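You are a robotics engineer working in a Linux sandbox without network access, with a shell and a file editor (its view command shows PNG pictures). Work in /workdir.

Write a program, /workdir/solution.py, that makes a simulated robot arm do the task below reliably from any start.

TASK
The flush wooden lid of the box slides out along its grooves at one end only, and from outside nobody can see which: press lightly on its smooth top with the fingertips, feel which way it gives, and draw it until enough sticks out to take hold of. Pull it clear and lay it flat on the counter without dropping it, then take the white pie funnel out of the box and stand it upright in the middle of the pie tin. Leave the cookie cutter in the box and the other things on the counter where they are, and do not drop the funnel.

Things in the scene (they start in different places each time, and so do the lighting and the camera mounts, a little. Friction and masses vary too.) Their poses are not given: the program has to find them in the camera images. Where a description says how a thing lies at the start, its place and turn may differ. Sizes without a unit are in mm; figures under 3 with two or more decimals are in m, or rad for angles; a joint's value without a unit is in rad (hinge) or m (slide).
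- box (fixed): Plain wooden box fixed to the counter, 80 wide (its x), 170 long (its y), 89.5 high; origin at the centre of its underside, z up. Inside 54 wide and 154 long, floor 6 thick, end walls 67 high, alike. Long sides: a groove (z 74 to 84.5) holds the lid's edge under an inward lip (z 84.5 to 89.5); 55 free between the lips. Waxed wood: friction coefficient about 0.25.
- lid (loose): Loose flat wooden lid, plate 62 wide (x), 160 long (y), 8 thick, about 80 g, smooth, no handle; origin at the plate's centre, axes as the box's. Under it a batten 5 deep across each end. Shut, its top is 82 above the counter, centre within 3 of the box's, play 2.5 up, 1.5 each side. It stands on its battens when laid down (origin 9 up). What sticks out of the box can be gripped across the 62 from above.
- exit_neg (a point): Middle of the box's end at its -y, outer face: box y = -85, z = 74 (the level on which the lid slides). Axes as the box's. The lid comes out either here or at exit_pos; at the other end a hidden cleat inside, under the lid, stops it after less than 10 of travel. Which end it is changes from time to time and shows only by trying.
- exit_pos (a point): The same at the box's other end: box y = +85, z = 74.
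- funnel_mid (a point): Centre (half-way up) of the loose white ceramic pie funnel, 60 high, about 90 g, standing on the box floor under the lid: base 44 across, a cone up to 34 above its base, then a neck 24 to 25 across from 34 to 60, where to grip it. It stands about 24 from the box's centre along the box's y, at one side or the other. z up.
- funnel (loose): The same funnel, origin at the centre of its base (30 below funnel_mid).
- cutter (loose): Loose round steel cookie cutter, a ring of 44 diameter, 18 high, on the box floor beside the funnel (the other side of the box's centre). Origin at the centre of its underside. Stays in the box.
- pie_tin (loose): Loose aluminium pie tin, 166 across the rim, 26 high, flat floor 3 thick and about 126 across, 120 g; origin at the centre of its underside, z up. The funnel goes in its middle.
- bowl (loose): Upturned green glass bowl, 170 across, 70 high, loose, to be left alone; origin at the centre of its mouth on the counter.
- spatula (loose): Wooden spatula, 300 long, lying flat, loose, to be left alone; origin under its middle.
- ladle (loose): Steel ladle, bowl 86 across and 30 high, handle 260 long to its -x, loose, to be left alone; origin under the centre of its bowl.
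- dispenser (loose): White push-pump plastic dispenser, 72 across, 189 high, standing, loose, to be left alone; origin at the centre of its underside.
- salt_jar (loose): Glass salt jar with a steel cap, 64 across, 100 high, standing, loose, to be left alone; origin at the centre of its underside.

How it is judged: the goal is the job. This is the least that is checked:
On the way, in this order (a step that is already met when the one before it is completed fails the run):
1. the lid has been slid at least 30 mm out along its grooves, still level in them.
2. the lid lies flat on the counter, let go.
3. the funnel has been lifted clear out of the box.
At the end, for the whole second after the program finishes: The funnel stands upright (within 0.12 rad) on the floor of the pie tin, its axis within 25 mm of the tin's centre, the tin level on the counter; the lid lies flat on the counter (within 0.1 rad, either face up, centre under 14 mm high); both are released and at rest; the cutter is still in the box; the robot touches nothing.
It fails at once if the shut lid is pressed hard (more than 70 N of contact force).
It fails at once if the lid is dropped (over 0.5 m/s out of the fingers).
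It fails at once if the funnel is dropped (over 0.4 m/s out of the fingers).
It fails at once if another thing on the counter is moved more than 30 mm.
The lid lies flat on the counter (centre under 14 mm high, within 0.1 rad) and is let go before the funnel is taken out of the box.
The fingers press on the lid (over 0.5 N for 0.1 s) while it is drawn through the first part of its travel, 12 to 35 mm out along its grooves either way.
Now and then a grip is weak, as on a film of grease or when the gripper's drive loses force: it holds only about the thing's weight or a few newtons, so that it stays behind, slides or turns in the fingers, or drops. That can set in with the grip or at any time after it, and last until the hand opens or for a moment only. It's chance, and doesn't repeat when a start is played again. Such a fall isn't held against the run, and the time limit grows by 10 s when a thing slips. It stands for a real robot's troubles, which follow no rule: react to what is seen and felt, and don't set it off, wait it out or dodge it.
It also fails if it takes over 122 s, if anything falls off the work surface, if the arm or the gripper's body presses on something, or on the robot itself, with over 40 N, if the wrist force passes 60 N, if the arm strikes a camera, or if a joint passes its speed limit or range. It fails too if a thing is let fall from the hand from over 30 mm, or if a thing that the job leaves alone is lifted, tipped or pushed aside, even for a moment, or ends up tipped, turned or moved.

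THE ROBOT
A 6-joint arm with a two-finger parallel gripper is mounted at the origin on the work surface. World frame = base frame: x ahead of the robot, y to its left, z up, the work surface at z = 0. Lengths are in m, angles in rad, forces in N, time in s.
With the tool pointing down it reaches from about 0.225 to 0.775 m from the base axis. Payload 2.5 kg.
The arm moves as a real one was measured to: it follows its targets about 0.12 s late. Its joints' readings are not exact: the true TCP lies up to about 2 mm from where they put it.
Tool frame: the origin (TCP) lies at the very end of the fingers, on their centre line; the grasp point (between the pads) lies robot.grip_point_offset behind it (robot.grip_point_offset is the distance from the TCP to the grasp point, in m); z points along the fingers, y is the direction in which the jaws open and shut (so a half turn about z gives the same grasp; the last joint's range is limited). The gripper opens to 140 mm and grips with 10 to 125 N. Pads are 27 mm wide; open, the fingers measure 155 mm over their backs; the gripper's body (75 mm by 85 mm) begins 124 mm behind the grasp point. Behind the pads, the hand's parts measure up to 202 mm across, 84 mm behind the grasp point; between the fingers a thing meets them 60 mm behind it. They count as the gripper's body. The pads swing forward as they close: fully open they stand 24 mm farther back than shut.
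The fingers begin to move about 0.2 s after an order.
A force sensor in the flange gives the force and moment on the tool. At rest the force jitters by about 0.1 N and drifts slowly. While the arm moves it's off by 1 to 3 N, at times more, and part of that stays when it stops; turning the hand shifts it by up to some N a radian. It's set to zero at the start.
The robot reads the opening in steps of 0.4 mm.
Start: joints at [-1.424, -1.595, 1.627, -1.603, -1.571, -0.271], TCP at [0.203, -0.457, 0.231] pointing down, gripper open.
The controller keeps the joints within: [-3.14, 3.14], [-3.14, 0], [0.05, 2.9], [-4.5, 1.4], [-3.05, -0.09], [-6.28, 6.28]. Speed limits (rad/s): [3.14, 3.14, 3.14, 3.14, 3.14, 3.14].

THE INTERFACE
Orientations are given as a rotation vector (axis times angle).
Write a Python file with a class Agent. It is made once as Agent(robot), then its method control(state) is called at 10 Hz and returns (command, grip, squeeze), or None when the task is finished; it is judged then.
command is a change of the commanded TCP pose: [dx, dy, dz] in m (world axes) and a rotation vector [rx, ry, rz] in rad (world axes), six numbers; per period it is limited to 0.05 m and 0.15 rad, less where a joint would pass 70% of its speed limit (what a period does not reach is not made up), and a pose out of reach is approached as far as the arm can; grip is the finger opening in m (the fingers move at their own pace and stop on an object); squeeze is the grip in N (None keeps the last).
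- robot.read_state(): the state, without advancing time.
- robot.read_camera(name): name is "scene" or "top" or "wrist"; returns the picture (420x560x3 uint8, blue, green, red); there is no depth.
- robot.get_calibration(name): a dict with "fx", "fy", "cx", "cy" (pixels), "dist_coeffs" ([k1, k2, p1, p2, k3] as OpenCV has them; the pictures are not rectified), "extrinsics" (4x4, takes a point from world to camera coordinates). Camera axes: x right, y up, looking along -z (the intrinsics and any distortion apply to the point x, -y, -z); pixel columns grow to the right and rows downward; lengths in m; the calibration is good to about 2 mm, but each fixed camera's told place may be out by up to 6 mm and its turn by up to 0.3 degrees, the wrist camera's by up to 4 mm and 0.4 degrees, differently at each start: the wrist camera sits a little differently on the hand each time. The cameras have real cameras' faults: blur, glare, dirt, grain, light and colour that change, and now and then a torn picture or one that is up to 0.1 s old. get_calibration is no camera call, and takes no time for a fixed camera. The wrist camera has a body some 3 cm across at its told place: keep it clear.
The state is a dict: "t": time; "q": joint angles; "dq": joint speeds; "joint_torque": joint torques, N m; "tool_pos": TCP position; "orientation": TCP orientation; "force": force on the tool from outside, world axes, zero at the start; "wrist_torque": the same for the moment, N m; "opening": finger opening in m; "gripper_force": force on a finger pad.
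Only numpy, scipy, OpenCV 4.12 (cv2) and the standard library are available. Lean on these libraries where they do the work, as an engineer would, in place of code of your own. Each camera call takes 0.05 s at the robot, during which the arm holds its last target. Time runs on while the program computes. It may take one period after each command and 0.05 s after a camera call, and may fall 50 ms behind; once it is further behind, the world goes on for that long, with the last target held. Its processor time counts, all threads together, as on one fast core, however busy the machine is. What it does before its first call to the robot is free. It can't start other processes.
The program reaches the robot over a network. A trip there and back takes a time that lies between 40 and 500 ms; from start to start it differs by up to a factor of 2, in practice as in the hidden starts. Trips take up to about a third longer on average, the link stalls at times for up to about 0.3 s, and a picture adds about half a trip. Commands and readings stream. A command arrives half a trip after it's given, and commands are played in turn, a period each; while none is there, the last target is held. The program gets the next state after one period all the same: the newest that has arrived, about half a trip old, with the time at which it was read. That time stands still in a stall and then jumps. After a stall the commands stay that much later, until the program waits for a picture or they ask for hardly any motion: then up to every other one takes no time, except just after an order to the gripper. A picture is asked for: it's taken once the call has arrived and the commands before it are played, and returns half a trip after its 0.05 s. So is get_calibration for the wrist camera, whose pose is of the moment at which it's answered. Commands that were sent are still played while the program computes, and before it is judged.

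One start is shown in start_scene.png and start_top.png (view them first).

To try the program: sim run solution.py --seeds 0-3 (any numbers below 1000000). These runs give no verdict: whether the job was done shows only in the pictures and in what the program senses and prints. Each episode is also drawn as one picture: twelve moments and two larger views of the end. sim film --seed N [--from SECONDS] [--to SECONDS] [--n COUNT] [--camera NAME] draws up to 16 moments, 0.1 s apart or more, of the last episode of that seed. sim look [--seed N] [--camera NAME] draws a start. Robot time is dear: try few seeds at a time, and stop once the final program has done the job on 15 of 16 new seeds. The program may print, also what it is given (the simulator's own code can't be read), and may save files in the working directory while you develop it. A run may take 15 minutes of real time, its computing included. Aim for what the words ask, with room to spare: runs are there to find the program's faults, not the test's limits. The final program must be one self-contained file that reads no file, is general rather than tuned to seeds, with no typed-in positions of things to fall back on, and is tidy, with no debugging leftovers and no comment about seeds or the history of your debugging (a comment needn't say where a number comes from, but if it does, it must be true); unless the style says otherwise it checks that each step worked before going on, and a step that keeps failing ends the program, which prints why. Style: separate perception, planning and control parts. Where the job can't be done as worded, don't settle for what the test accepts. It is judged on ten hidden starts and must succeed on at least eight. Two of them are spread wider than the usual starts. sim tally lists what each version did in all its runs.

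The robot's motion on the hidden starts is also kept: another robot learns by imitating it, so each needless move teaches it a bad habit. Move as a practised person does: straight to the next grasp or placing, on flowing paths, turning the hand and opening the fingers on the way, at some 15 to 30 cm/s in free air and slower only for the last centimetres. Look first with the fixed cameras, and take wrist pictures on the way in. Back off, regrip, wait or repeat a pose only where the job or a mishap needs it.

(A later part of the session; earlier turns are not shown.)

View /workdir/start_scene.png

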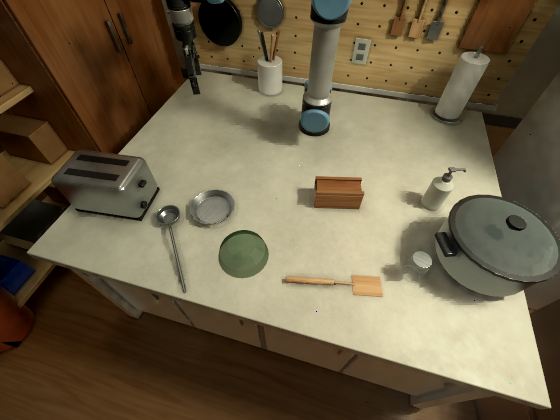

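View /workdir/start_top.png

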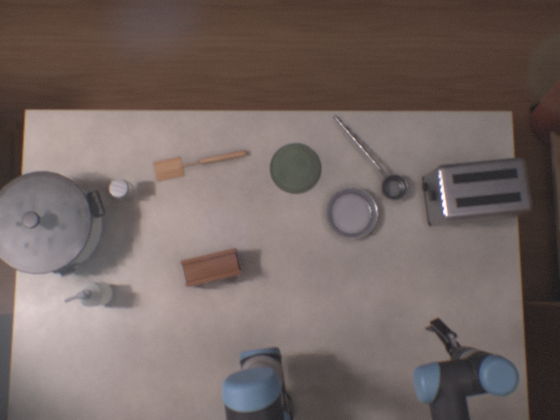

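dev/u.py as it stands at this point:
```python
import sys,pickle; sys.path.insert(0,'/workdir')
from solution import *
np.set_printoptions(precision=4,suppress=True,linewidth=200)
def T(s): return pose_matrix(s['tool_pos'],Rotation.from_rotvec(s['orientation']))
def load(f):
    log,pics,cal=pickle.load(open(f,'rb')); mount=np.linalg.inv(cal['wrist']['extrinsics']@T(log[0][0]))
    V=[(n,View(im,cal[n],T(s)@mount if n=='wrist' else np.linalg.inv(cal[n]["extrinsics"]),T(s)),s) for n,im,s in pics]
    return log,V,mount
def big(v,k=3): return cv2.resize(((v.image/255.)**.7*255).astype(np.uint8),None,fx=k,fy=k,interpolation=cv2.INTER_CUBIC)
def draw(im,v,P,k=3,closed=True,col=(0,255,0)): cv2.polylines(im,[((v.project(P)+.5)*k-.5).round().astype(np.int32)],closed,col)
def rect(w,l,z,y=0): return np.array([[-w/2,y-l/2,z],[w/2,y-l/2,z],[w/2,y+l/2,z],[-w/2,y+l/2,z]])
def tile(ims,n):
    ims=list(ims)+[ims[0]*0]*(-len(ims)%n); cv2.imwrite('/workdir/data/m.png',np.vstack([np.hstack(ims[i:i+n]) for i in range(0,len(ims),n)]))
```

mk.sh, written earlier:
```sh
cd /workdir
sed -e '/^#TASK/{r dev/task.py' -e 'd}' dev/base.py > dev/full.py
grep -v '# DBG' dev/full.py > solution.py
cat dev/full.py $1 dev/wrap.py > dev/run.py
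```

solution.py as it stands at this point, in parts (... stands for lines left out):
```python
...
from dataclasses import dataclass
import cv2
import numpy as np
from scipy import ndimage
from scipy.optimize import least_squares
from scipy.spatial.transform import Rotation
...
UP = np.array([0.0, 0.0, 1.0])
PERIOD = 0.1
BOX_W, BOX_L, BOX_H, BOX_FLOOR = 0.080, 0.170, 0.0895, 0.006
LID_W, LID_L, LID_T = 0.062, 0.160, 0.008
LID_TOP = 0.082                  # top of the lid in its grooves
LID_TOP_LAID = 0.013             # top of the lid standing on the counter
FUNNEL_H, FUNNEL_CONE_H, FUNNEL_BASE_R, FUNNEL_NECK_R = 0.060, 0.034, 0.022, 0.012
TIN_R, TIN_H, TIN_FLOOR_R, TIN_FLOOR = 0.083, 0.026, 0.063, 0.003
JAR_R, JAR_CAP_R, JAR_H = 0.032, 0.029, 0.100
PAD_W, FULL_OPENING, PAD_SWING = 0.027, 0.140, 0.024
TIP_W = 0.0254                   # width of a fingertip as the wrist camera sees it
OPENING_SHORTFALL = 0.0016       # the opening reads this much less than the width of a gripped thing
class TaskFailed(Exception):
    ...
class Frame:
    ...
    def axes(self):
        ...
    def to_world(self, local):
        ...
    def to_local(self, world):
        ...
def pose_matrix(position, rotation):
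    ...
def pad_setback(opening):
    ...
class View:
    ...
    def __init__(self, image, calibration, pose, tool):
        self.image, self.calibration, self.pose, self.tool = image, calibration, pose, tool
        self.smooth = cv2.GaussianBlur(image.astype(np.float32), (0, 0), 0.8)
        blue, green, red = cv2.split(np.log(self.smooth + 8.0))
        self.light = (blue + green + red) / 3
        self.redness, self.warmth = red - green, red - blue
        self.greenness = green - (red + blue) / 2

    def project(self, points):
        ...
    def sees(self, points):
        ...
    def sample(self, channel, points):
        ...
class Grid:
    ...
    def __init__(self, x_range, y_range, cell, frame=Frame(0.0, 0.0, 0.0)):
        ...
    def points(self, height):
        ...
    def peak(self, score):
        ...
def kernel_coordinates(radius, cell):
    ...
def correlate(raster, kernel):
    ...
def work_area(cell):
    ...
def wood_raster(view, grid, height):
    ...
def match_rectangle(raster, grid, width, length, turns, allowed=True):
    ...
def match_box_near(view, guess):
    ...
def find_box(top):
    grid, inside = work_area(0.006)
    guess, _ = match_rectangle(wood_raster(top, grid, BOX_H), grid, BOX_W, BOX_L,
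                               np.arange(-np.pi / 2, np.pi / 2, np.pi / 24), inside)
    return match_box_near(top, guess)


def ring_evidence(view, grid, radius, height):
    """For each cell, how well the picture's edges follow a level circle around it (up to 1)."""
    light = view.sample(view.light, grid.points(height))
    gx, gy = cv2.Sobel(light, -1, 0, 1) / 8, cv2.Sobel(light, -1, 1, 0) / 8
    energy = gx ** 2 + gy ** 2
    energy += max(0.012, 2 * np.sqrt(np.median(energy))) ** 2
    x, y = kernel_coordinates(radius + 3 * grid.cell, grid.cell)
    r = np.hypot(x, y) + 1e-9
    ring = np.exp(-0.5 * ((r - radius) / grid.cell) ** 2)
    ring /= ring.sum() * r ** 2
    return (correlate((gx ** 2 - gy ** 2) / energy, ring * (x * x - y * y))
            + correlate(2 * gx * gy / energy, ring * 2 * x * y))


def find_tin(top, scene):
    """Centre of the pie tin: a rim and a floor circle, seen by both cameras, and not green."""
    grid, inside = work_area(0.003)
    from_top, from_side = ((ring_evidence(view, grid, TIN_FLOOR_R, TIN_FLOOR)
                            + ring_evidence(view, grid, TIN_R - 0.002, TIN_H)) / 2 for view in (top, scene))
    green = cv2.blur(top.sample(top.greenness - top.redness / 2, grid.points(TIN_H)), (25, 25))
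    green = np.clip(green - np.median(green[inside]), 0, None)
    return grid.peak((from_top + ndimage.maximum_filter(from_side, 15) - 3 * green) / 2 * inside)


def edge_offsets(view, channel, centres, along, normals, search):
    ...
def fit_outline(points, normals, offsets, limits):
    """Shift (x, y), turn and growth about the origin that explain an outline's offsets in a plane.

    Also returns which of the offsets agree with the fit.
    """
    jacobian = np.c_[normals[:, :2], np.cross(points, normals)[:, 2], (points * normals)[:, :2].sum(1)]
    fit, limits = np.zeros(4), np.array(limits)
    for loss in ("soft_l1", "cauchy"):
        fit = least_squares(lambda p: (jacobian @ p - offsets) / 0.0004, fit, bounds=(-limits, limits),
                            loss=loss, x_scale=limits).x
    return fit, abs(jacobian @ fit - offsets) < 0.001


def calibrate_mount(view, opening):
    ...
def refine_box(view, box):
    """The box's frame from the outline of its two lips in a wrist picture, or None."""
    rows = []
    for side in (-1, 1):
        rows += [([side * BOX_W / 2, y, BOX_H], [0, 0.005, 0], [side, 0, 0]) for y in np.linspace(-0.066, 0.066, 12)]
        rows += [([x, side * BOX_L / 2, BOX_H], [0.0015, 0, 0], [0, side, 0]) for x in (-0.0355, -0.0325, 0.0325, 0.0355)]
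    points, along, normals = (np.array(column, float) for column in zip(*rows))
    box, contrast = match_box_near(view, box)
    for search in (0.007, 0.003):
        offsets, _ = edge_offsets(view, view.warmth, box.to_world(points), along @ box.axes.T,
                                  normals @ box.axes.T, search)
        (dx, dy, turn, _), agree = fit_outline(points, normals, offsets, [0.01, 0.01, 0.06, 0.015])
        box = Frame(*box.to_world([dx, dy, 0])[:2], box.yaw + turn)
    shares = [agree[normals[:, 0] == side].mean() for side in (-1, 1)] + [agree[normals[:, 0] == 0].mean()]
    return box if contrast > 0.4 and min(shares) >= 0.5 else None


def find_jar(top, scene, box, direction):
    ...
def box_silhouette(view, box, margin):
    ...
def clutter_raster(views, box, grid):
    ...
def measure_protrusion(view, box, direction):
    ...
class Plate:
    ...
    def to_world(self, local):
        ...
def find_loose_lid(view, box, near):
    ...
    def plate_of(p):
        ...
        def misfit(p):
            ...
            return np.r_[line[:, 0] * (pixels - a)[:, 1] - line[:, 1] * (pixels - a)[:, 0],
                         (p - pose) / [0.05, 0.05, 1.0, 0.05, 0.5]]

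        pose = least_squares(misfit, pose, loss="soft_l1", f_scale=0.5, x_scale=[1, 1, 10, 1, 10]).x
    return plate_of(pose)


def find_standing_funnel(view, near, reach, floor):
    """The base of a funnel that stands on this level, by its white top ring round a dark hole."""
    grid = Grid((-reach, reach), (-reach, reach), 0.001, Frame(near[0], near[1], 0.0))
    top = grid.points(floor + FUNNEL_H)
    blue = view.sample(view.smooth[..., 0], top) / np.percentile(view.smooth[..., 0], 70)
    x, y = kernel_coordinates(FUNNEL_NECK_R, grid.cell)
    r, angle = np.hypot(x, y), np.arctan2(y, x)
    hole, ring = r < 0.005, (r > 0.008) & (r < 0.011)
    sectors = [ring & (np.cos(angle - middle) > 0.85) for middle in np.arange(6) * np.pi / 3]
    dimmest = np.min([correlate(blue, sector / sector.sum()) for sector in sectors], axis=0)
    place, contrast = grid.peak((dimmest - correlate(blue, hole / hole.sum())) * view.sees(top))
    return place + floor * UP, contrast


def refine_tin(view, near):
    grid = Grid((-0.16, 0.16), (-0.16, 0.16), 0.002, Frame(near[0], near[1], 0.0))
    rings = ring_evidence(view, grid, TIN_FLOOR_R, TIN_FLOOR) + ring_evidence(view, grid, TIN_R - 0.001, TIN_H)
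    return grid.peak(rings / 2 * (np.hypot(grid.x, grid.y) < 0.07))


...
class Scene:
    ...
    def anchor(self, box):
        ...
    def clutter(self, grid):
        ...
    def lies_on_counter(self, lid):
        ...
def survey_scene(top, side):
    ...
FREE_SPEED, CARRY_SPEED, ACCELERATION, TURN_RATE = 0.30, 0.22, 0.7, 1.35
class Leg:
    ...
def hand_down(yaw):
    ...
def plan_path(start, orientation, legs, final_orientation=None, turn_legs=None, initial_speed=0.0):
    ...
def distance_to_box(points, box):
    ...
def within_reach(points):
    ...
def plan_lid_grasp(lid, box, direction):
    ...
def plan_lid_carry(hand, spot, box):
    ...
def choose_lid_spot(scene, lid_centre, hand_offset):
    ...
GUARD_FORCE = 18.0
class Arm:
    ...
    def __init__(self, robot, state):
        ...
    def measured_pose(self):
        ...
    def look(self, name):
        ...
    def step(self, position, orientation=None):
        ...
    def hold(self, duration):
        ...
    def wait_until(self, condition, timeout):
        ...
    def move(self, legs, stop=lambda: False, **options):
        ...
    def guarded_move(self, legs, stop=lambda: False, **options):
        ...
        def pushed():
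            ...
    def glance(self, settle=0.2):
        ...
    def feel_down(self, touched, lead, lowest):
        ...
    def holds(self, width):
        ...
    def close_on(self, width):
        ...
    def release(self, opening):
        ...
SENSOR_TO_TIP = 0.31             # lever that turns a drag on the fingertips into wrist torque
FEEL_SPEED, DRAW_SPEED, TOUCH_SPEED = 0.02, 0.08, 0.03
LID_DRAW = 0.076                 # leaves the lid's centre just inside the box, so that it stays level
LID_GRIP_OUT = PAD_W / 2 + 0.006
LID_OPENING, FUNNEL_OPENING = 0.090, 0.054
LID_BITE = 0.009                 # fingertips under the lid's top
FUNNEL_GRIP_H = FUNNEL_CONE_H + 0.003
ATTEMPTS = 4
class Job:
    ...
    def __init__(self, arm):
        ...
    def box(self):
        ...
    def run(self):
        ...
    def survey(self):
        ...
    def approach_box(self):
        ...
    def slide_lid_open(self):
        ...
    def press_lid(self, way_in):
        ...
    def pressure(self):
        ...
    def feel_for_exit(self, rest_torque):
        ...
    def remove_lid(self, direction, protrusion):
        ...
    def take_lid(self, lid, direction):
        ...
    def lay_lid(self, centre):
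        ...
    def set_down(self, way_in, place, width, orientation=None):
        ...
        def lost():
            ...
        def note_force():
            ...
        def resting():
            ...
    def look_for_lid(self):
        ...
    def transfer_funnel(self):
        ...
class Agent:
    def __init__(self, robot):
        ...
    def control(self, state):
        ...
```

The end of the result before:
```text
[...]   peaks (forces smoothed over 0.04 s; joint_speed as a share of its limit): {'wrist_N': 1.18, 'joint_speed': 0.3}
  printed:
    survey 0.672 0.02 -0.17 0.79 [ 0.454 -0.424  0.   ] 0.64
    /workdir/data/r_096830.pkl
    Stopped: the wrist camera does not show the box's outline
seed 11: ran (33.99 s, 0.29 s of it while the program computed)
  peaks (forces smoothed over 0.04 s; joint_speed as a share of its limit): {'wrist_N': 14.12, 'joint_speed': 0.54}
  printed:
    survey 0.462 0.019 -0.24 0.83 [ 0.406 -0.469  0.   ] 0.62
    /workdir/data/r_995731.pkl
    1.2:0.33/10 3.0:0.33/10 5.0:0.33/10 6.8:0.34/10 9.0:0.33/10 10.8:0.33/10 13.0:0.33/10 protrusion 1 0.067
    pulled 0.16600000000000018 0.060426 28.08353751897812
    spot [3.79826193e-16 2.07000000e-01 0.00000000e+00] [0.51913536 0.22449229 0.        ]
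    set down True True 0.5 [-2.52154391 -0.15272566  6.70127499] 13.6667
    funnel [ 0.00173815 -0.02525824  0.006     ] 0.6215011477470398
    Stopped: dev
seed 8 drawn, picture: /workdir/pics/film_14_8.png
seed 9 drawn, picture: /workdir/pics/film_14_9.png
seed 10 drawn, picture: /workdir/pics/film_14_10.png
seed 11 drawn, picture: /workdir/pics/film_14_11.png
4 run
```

```bash
cd /workdir; python3 - <<'E'
import sys; sys.path.insert(0,'dev')
from u import *
im=[]
for f in ('652204','742616','995731'):
    log,V,m=load(f'data/r_{f}.pkl'); im+=[v.image for n,v,s in V[-3:]]
im+=[load('data/r_096830.pkl')[1][2][1].image,load('data/r_357540.pkl')[1][5][1].image,load('data/r_710957.pkl')[1][5][1].image]
tile(im,3)
import solution
f0=solution.fit_outline
def f(p,n,o,pr):
    r=f0(p,n,o,pr); print((o*1e3).round(1),r[0],r[1].mean()); return r
solution.fit_outline=f
log,V,m0=load('data/r_096830.pkl'); box,_=find_box(V[0][1]); _,v,s=V[2]
m=calibrate_mount(v,s['opening']); v.pose=T(s)@m; print(match_box_near(v,box)); b=refine_box(v,box)
E
```

View /workdir/data/m.png

```text
[-2.9 -2.6 -2.6 -2.6 -2.  -2.  -2.   3.9  3.9  3.9  3.9 -1.5 -1.2 -1.5] [-0.0024 -0.0034 -0.0038 -0.0085] 1.0
(Frame(x=np.float64(0.6762647563557528), y=np.float64(0.021029535906675924), yaw=np.float64(-0.17089969389957388)), 0.9015269875526428)
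[ 0.3  0.   0.   0.   0.   0.   0.  -0.2 -0.2 -0.2 -0.2  0.  -0.7 -0.7 -0.2 -0.2  1.   1.3  1.   1.   1.3  1.   1.   0.5 -1.  -1.  -1.  -1.2 -0.7 -0.5 -0.2 -0.2] [-0.0001  0.      0.0005 -0.0043] 0.78125
[ 0.   0.   0.   0.   0.   0.  -0.2 -0.2 -0.2 -0.2 -0.2 -0.2 -0.7 -0.7 -0.2 -0.2  1.   1.3  1.   1.   1.3  1.3  1.3  0.5 -0.7 -1.  -1.  -1.  -0.7 -0.5 -0.2 -0.2] [-0.      0.     -0.     -0.0045] 0.78125
```

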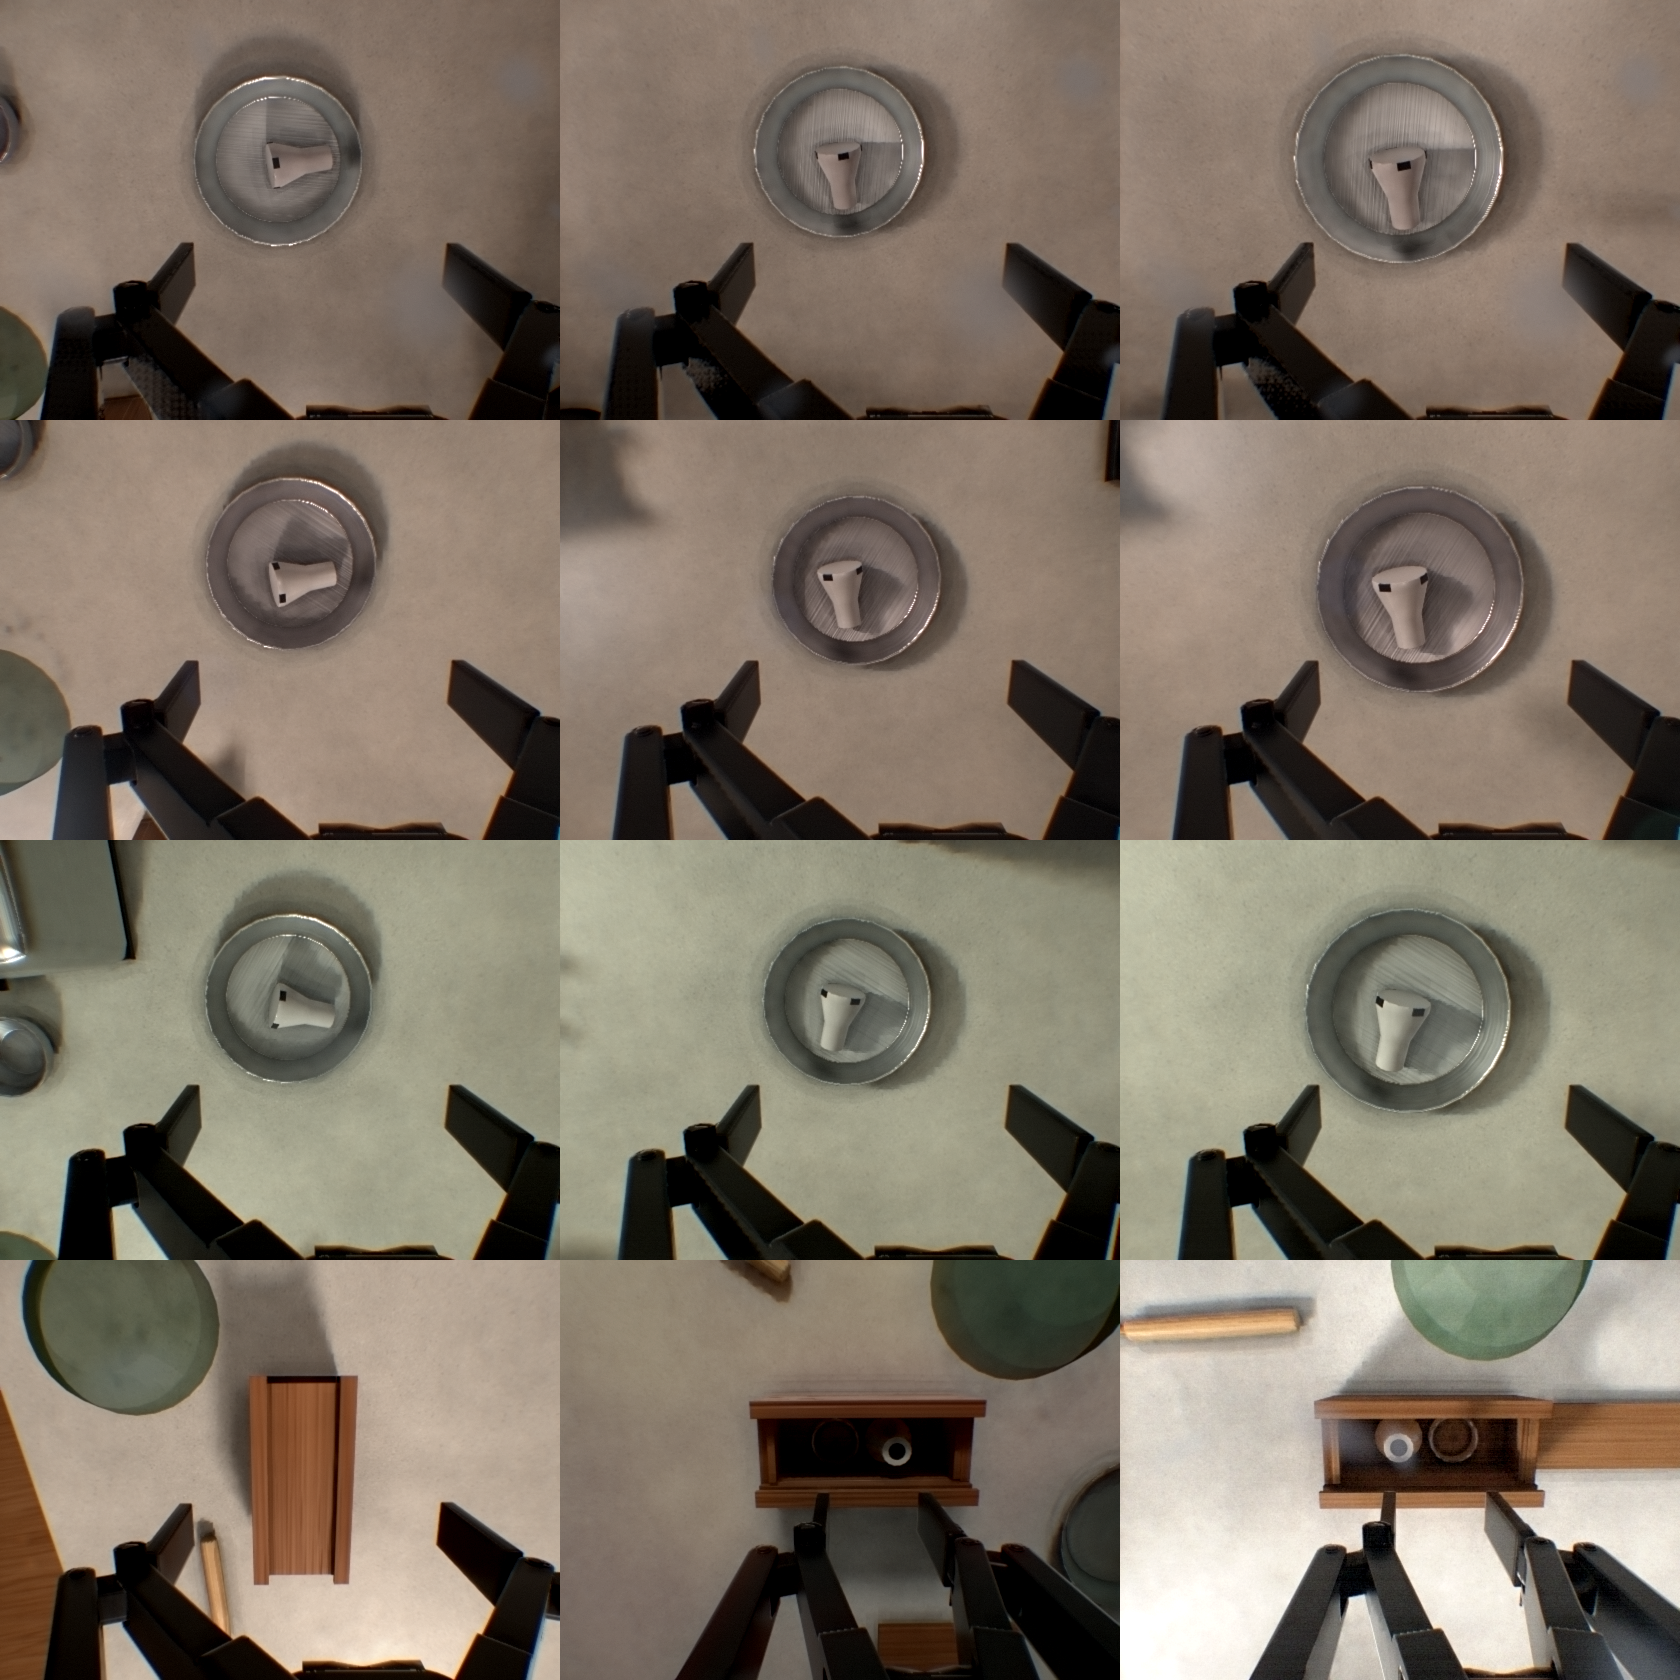

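```bash
cd /workdir; python3 - <<'E'
import sys,glob; sys.path.insert(0,'dev')
from u import *
for f in sorted(glob.glob('data/r_*.pkl')):
    log,V,m=load(f); p=log[0][0]['tool_pos'].copy(); ts=np.array([l[0]['t'] for l in log]); 
    print(f,[ (round(s['t'],2),round(float(abs(s['dq']).max()),2)) for n,v,s in V if n=='wrist'])
log,V,m=load('data/r_710957.pkl'); print(V[5][2]); v=V[5][1]
b=refine_box(V[2][1],find_box(V[0][1])[0]); im=big(v,2); draw(im,v,b.to_world(rect(BOX_W,BOX_L,BOX_H)),2)
p,c=find_standing_funnel(v,b.to_world([0,0,0]),.06,.006); draw(im,v,p+rect(.024,.024,.06),2); cv2.imwrite('data/m.png',im)
E
```

View /workdir/data/m.png

```text
data/r_079968.pkl [(4.03, 0.0), (9.04, 0.0), (11.92, 0.0), (16.6, 0.0), (20.23, 0.0)]
data/r_096830.pkl [(5.15, 0.0), (6.09, 0.0), (6.95, 0.0), (7.85, 0.0)]
data/r_305819.pkl [(4.72, 0.0), (10.78, 0.0), (14.32, 0.0), (19.73, 0.0), (23.77, 0.0), (27.43, 0.0), (31.28, 0.0)]
data/r_357540.pkl [(4.21, 0.0), (9.18, 0.0), (11.84, 0.0), (18.2, 0.0), (25.46, 0.0)]
data/r_403717.pkl [(4.37, 0.0), (10.45, 0.0), (13.89, 0.0), (19.18, 0.0), (23.15, 0.0), (26.32, 0.0), (30.08, 0.0)]
data/r_652204.pkl [(4.89, 0.0), (10.32, 0.0), (13.32, 0.0), (18.31, 0.01), (31.19, 0.0), (33.82, 0.0), (35.33, 0.0)]
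data/r_710957.pkl [(4.48, 0.0), (9.47, 0.0), (12.21, 0.0), (16.97, 0.0)]
data/r_742616.pkl [(4.88, 0.0), (10.04, 0.0), (12.88, 0.0), (17.98, 0.0), (30.34, 0.0), (32.91, 0.0), (34.36, 0.0)]
data/r_847560.pkl [(4.2, 0.0), (9.38, 0.0), (12.32, 0.0), (17.12, 0.0), (24.35, 0.0)]
data/r_995731.pkl [(4.04, 0.0), (9.03, 0.0), (11.7, 0.0), (16.34, 0.0), (28.73, 0.0), (31.21, 0.0), (32.59, 0.0)]
{'t': 16.9667, 'q': array([-0.2557, -1.2456,  1.456 , -1.7811, -1.5708, -0.1999]), 'dq': array([ 0.0003,  0.0031, -0.0011,  0.0013, -0.0015, -0.0032]), 'joint_torque': array([ -0.0713, -38.0239, -23.1542,  -2.6261,  -0.0363,   0.0554]), 'tool_pos': array([ 0.6329, -0.0269,  0.14  ]), 'orientation': array([-3.1403,  0.0877,  0.    ]), 'force': array([-3.5997, -1.1834, -0.0599]), 'wrist_torque': array([-0.0237,  0.1012, -0.0695]), 'gripper_force': 0.0, 'opening': 0.054085}
```

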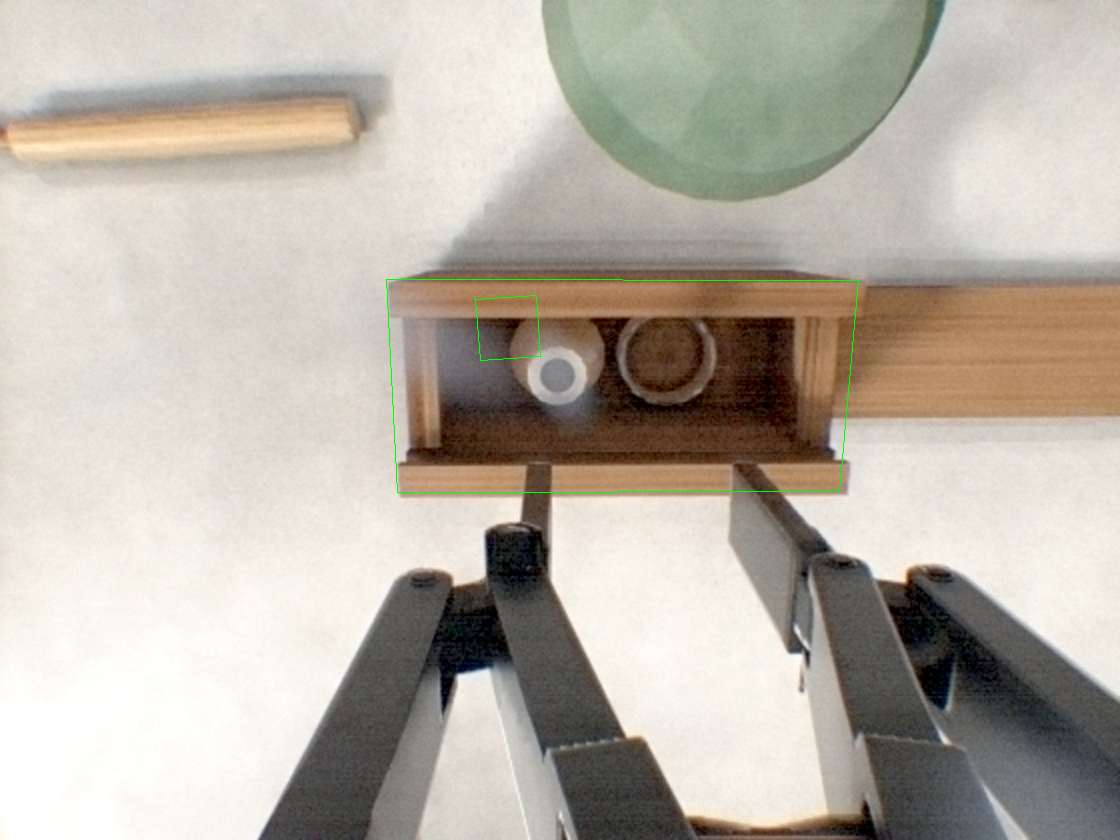

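```bash
cd /workdir; python3 - <<'E'
import sys,glob; sys.path.insert(0,'dev')
from u import *
np.set_printoptions(linewidth=250)
for f,y in (('710957',.024),('357540',-.025)):
    log,V,m=load(f'data/r_{f}.pkl'); v=V[5][1]
    b=refine_box(V[2][1],find_box(V[0][1])[0]); g=Grid((-.016,.0161),(y-.016,y+.0161),.002,b)
    print(v.sample(v.smooth[...,0],g.points(.066)).astype(int),np.percentile(v.smooth[...,0],70))
E
```

```text
[[ 20  28  39  44  45  51  50  47  43  32  21  16  12  14  13  15  15]
 [ 20  29  41  51  57  65  62  58  52  44  30  17  12  11  11  11  13]
 [ 19  33  46  56  68  71  72  72  68  56  44  26  13   9   8  10  13]
 [ 27  38  51  66  75  99 112 120 120 116 100  69  30  16  14  19  21]
 [ 25  40  56  73 113 134 132 130 128 133 137 134  86  27  21  21  23]
 [ 21  41  62 116 149 144 137 120 112 125 146 149 153  91  29  23  26]
 [ 18  43  77 147 155 139 105 100 101 100 113 157 166 142  59  26  24]
 [ 22  61 102 156 155 110 102 104 105 102  96 128 166 162  89  50  29]
 [ 46  68 119 163 152 101 102 107 109 107 101 113 165 166 102  63  43]
 [ 53  65 113 167 155 107 103 108 109 108 103 117 163 166 104  65  56]
 [ 60  69 106 169 166 124 103 106 108 108 104 134 162 157 100  65  57]
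 [ 60  74  92 149 171 156 115 106 107 108 122 154 158 137  87  61  56]
 [ 64  85  89 113 159 162 154 140 135 144 154 156 145 103  72  56  54]
 [ 60  80  79  79 101 146 150 148 147 145 147 141 112  84  68  57  50]
 [ 55  62  62  63  67  83  99 116 117 117 108  98  84  74  63  57  51]
 [ 49  48  48  48  52  60  67  73  81  85  86  81  76  65  56  52  46]
 [ 41  39  36  33  38  46  53  61  67  72  74  70  67  59  52  45  37]] 204.30713
[[  0   0   0   0   0  20  65  91  97  98  96  87  60  10   0   0   0]
 [  0   0   0   0  17  79 100  97  85  81  89  96  97  72  14   0   0]
 [  0   0   0   4  65  98  91  46  11   5  16  59  93  96  47   0   0]
 [  0   0   0  14  78  87  42   2   0   0   0   5  59  85  71   9   0]
 [  0   0   0  31  75  69  11   0   0   0   0   0  27  72  69  22   0]
 [  0   0   0  25  63  58   6   0   0   0   0   0  15  55  53  23   3]
 [  0   0   0  16  46  51  10   0   0   0   0   0  19  43  40  18   5]
 [  0   0   0   5  34  41  29   3   0   0   0   7  34  39  29   7   1]
 [  0   0   0   0  18  34  38  29  13   7  14  28  37  34  16   3   1]
 [  0   0   0   0   1  15  28  31  29  27  26  27  28  16   1   1   0]
 [  0   0   0   0   0   1  11  20  23  20  20  16   6   0   0   0   0]
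 [  0   0   0   0   0   0   0   2   3   3   2   0   0   0   0   0   0]
 [  0   0   0   0   0   0   0   0   0   0   0   0   0   0   0   0   0]
 [  0   0   0   0   0   0   0   0   0   0   0   0   0   0   0   0   0]
 [  0   0   0   0   0   0   0   0   0   0   0   0   0   0   0   0   0]
 [  0   0   0   0   0   0   0   0   0   0   0   0   0   0   0   0   0]
 [  0   0   0   0   0   0   0   0   0   0   0   0   0   0   0   0   0]] 103.69742
```

```bash
cd /workdir; python3 - <<'E'
s=open('dev/base.py').read()
a=s.index('def find_standing_funnel'); b=s.index('def refine_tin')
s=s[:a]+'''def find_standing_funnel(view, grid, floor, dark_around=False):
    """The base of a funnel that stands on this level, by its white top ring round a dark hole."""
    top = grid.points(floor + FUNNEL_H)
    blue = view.sample(view.smooth[..., 0], top) / np.percentile(view.smooth[..., 0], 70)
    x, y = kernel_coordinates(0.018, grid.cell)
    r, angle = np.hypot(x, y), np.arctan2(y, x)

    def ring_over(inner, outer):
        """By how much the ring is brighter than this band, in the sector where that is least."""
        contrasts = []
        for middle in np.arange(8) * np.pi / 4:
            sector = np.cos(angle - middle) > 0.9
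            ring, band = sector & (r > 0.008) & (r < 0.011), sector & (r > inner) & (r < outer)
            contrasts.append(correlate(blue, ring / ring.sum() - band / band.sum()))
        return np.min(contrasts, axis=0)

    contrast = ring_over(0.0025, 0.0052)
    if dark_around:
        contrast = (contrast + ring_over(0.014, 0.018)) / 2
    place, contrast = grid.peak(contrast * view.sees(top))
    return place + floor * UP, contrast


def find_lying_funnel(view, grid, floor):
    """Frame of a funnel on its side: origin under its base, x towards its neck; and the evidence."""
    level = floor + (FUNNEL_BASE_R + FUNNEL_NECK_R) / 2
    edges = edge_directions(view, grid, level) * view.sees(grid.points(level))
    half = np.array([[0, 0], [0, FUNNEL_BASE_R], [FUNNEL_CONE_H, FUNNEL_NECK_R + 0.0005],
                     [FUNNEL_H, FUNNEL_NECK_R], [FUNNEL_H, 0]]) @ [1, 1j] - FUNNEL_H / 2
    x, y = kernel_coordinates(0.042, grid.cell)
    best = (None, -np.inf)
    for turn in np.arange(0, 2 * np.pi, np.pi / 24):
        kernel, cells = np.zeros(x.shape, complex), (x + 1j * y) * np.exp(-1j * turn)
        for side in (half, half.conj()):
            for start, end in zip(side, side[1:]):
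                along = (end - start) / abs(end - start)
                nearest = start + along * np.clip(((cells - start) / along).real, 0, abs(end - start))
                kernel -= np.exp(-0.5 * (abs(cells - nearest) / 0.0015) ** 2) * (along * np.exp(1j * turn)) ** 2
        middle, evidence = grid.peak(outline_evidence(edges, kernel))
        if evidence > best[1]:
            heading = grid.frame.yaw + turn
            base = Frame(middle[0], middle[1], heading).to_world([-FUNNEL_H / 2, 0, 0])
            best = (Frame(base[0], base[1], heading), evidence)
    return best


'''+s[b:]
a=s.index('def ring_evidence'); b=s.index('def find_tin')
s=s[:a]+'''def edge_directions(view, grid, height):
    """Edges as complex numbers: twice the gradient's angle, and a size that is near 1 if clear."""
    light = view.sample(view.light, grid.points(height))
    gradient = (cv2.Sobel(light, -1, 0, 1) + 1j * cv2.Sobel(light, -1, 1, 0)) / 8
    faint = max(4.0 * grid.cell, 2 * np.median(abs(gradient)))
    return gradient ** 2 / (abs(gradient) ** 2 + faint ** 2)


def outline_evidence(edges, kernel):
    """For each cell, how well the edges follow an outline whose normals are coded the same way."""
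    kernel = kernel / abs(kernel).sum()
    return correlate(edges.real, kernel.real) + correlate(edges.imag, kernel.imag)


def ring_evidence(view, grid, radius, height):
    x, y = kernel_coordinates(radius + 3 * grid.cell, grid.cell)
    ring = np.exp(-0.5 * ((np.hypot(x, y) - radius) / grid.cell) ** 2 + 2j * np.arctan2(y, x))
    return outline_evidence(edge_directions(view, grid, height), ring)


'''+s[b:]
s=s.replace("        self.redness, self.warmth = red - green, red - blue\n        self.greenness = green - (red + blue) / 2\n","""        self.redness, self.greenness = red - green, green - (red + blue) / 2

    def warmth(self):
        \"\"\"Red less blue, balanced so that the counter is 0 in light and shade alike.\"\"\"
        blue, _, red = cv2.split(self.smooth)
        return red - blue * np.median((red + 1) / (blue + 1), weights=None)
""".replace(", weights=None",""))
s=s.replace("view.warmth,","view.warmth(),").replace("- offsets) < 0.001\n","- offsets) < 0.0015\n")
open('dev/base.py','w').write(s)
E
sh dev/mk.sh
cat > dev/g7.py <<'E'
from u import *
import solution,time
f0=solution.fit_outline; last=[None]
def f(p,n,o,pr):
    r=f0(p,n,o,pr); last[0]=(o,r); return r
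solution.fit_outline=f
out=[]
for fn in sys.argv[1:]:
    log,V,m0=load(fn); top,side=V[0][1],V[1][1]; sc=survey_scene(top,side); _,v,s=V[2]
    m=calibrate_mount(v,s['opening'])
    for n,w,_ in V:
        if n=='wrist': w.pose=w.tool@m
    b=refine_box(v,sc.box); print(fn,'rms',round(np.std(last[0][0])*1e3,2),'growth',last[0][1][0][3].round(4)); sc.anchor(b)
    if len(V)<7: continue
    print('  box',find_standing_funnel(V[5][1],Grid((-.03,.03),(-.07,.07),.001,b),BOX_FLOOR,True)[1])
    w=[x[1] for x in V if x[0]=='wrist'][-1]; t,c=refine_tin(w,sc.tin)
    if c<.4: continue
    g=Grid((-.12,.12),(-.12,.12),.002,Frame(sc.tin[0],sc.tin[1],0)); near=np.hypot(g.x,g.y)<.03
    print('  tin',(sc.tin-t)[:2]*1e3,[tuple(((g.peak(ring_evidence(k,g,r,z)*near)[0]-t)[:2]*1e3).round().tolist()) for k in (top,side) for r,z in ((.063,.003),(.079,.026),(.083,.026))])
    for w in [x[1] for x in V if x[0]=='wrist'][-2:]:
        g=Grid((-.15,.15),(-.15,.15),.001,Frame(t[0],t[1],0)); g2=Grid((-.15,.15),(-.15,.15),.0015,Frame(t[0],t[1],0)); t0=time.time()
        st=find_standing_funnel(w,g,.003); fr,c=find_lying_funnel(w,g2,.003); print('  stand %.2f lie %.2f'%(st[1],c),round(time.time()-t0,2))
        im=big(w,2); draw(im,w,fr.to_world([[0,.022,.025],[.034,.0125,.019],[.06,.012,.015],[.06,-.012,.015],[.034,-.0125,.019],[0,-.022,.025]]),2); out.append(im[100:560,360:860])
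tile(out,4)
E
python3 dev/g7.py data/r_*.pkl
```

View /workdir/data/m.png

```text
data/r_079968.pkl rms 0.22 growth 0.003
  box 0.6651932001113892
data/r_096830.pkl rms 0.24 growth 0.0031
data/r_305819.pkl rms 0.32 growth 0.0057
  box 0.7823246717453003
  tin [ 6. 14.] [(6.0, 14.0), (4.0, 0.0), (6.0, 2.0), (4.0, 18.0), (-4.0, 12.0), (10.0, 10.0)]
  stand 0.25 lie 0.54 0.43
  stand 0.87 lie 0.61 0.45
data/r_357540.pkl rms 0.12 growth -0.0001
  box 0.26224541664123535
  tin [10.  4.] [(-8.0, -2.0), (-2.0, -2.0), (0.0, -0.0), (8.0, 4.0), (-10.0, -2.0), (2.0, 4.0)]
  stand 0.13 lie 0.51 0.33
  stand 1.02 lie 0.57 0.34
data/r_403717.pkl rms 0.13 growth -0.0001
  box 0.9105148911476135
  tin [4. 2.] [(4.0, -0.0), (2.0, -0.0), (4.0, 2.0), (0.0, 6.0), (4.0, -0.0), (2.0, 2.0)]
  stand 0.10 lie 0.54 0.32
  stand 0.93 lie 0.57 0.32
data/r_652204.pkl rms 0.0 growth 0.0
  box 0.7868402004241943
  tin [-4. -2.] [(0.0, 10.0), (-2.0, -2.0), (0.0, 4.0), (2.0, -0.0), (8.0, -2.0), (24.0, -8.0)]
  stand 0.12 lie 0.61 0.32
  stand 0.13 lie 0.61 0.43
data/r_710957.pkl rms 0.18 growth -0.0016
data/r_742616.pkl rms 0.31 growth 0.0007
  box 0.7582437992095947
  tin [ 6. 12.] [(6.0, 14.0), (-2.0, -0.0), (-2.0, 4.0), (2.0, 12.0), (4.0, -12.0), (2.0, -12.0)]
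  stand 0.07 lie 0.60 0.46
  stand 0.08 lie 0.55 0.47
data/r_847560.pkl rms 0.4 growth -0.015
  box 0.489145964384079
  tin [ 6. -0.] [(2.0, 12.0), (4.0, -2.0), (2.0, -26.0), (-6.0, 8.0), (-6.0, 2.0), (-8.0, 4.0)]
  stand 0.09 lie 0.54 0.47
  stand 0.83 lie 0.48 0.45
data/r_995731.pkl rms 0.09 growth -0.0042
  box 0.36690109968185425
  tin [4. 2.] [(4.0, 14.0), (2.0, -0.0), (4.0, 2.0), (2.0, 6.0), (-2.0, -6.0), (-0.0, -10.0)]
  stand 0.07 lie 0.53 0.44
  stand 0.08 lie 0.52 0.42
```

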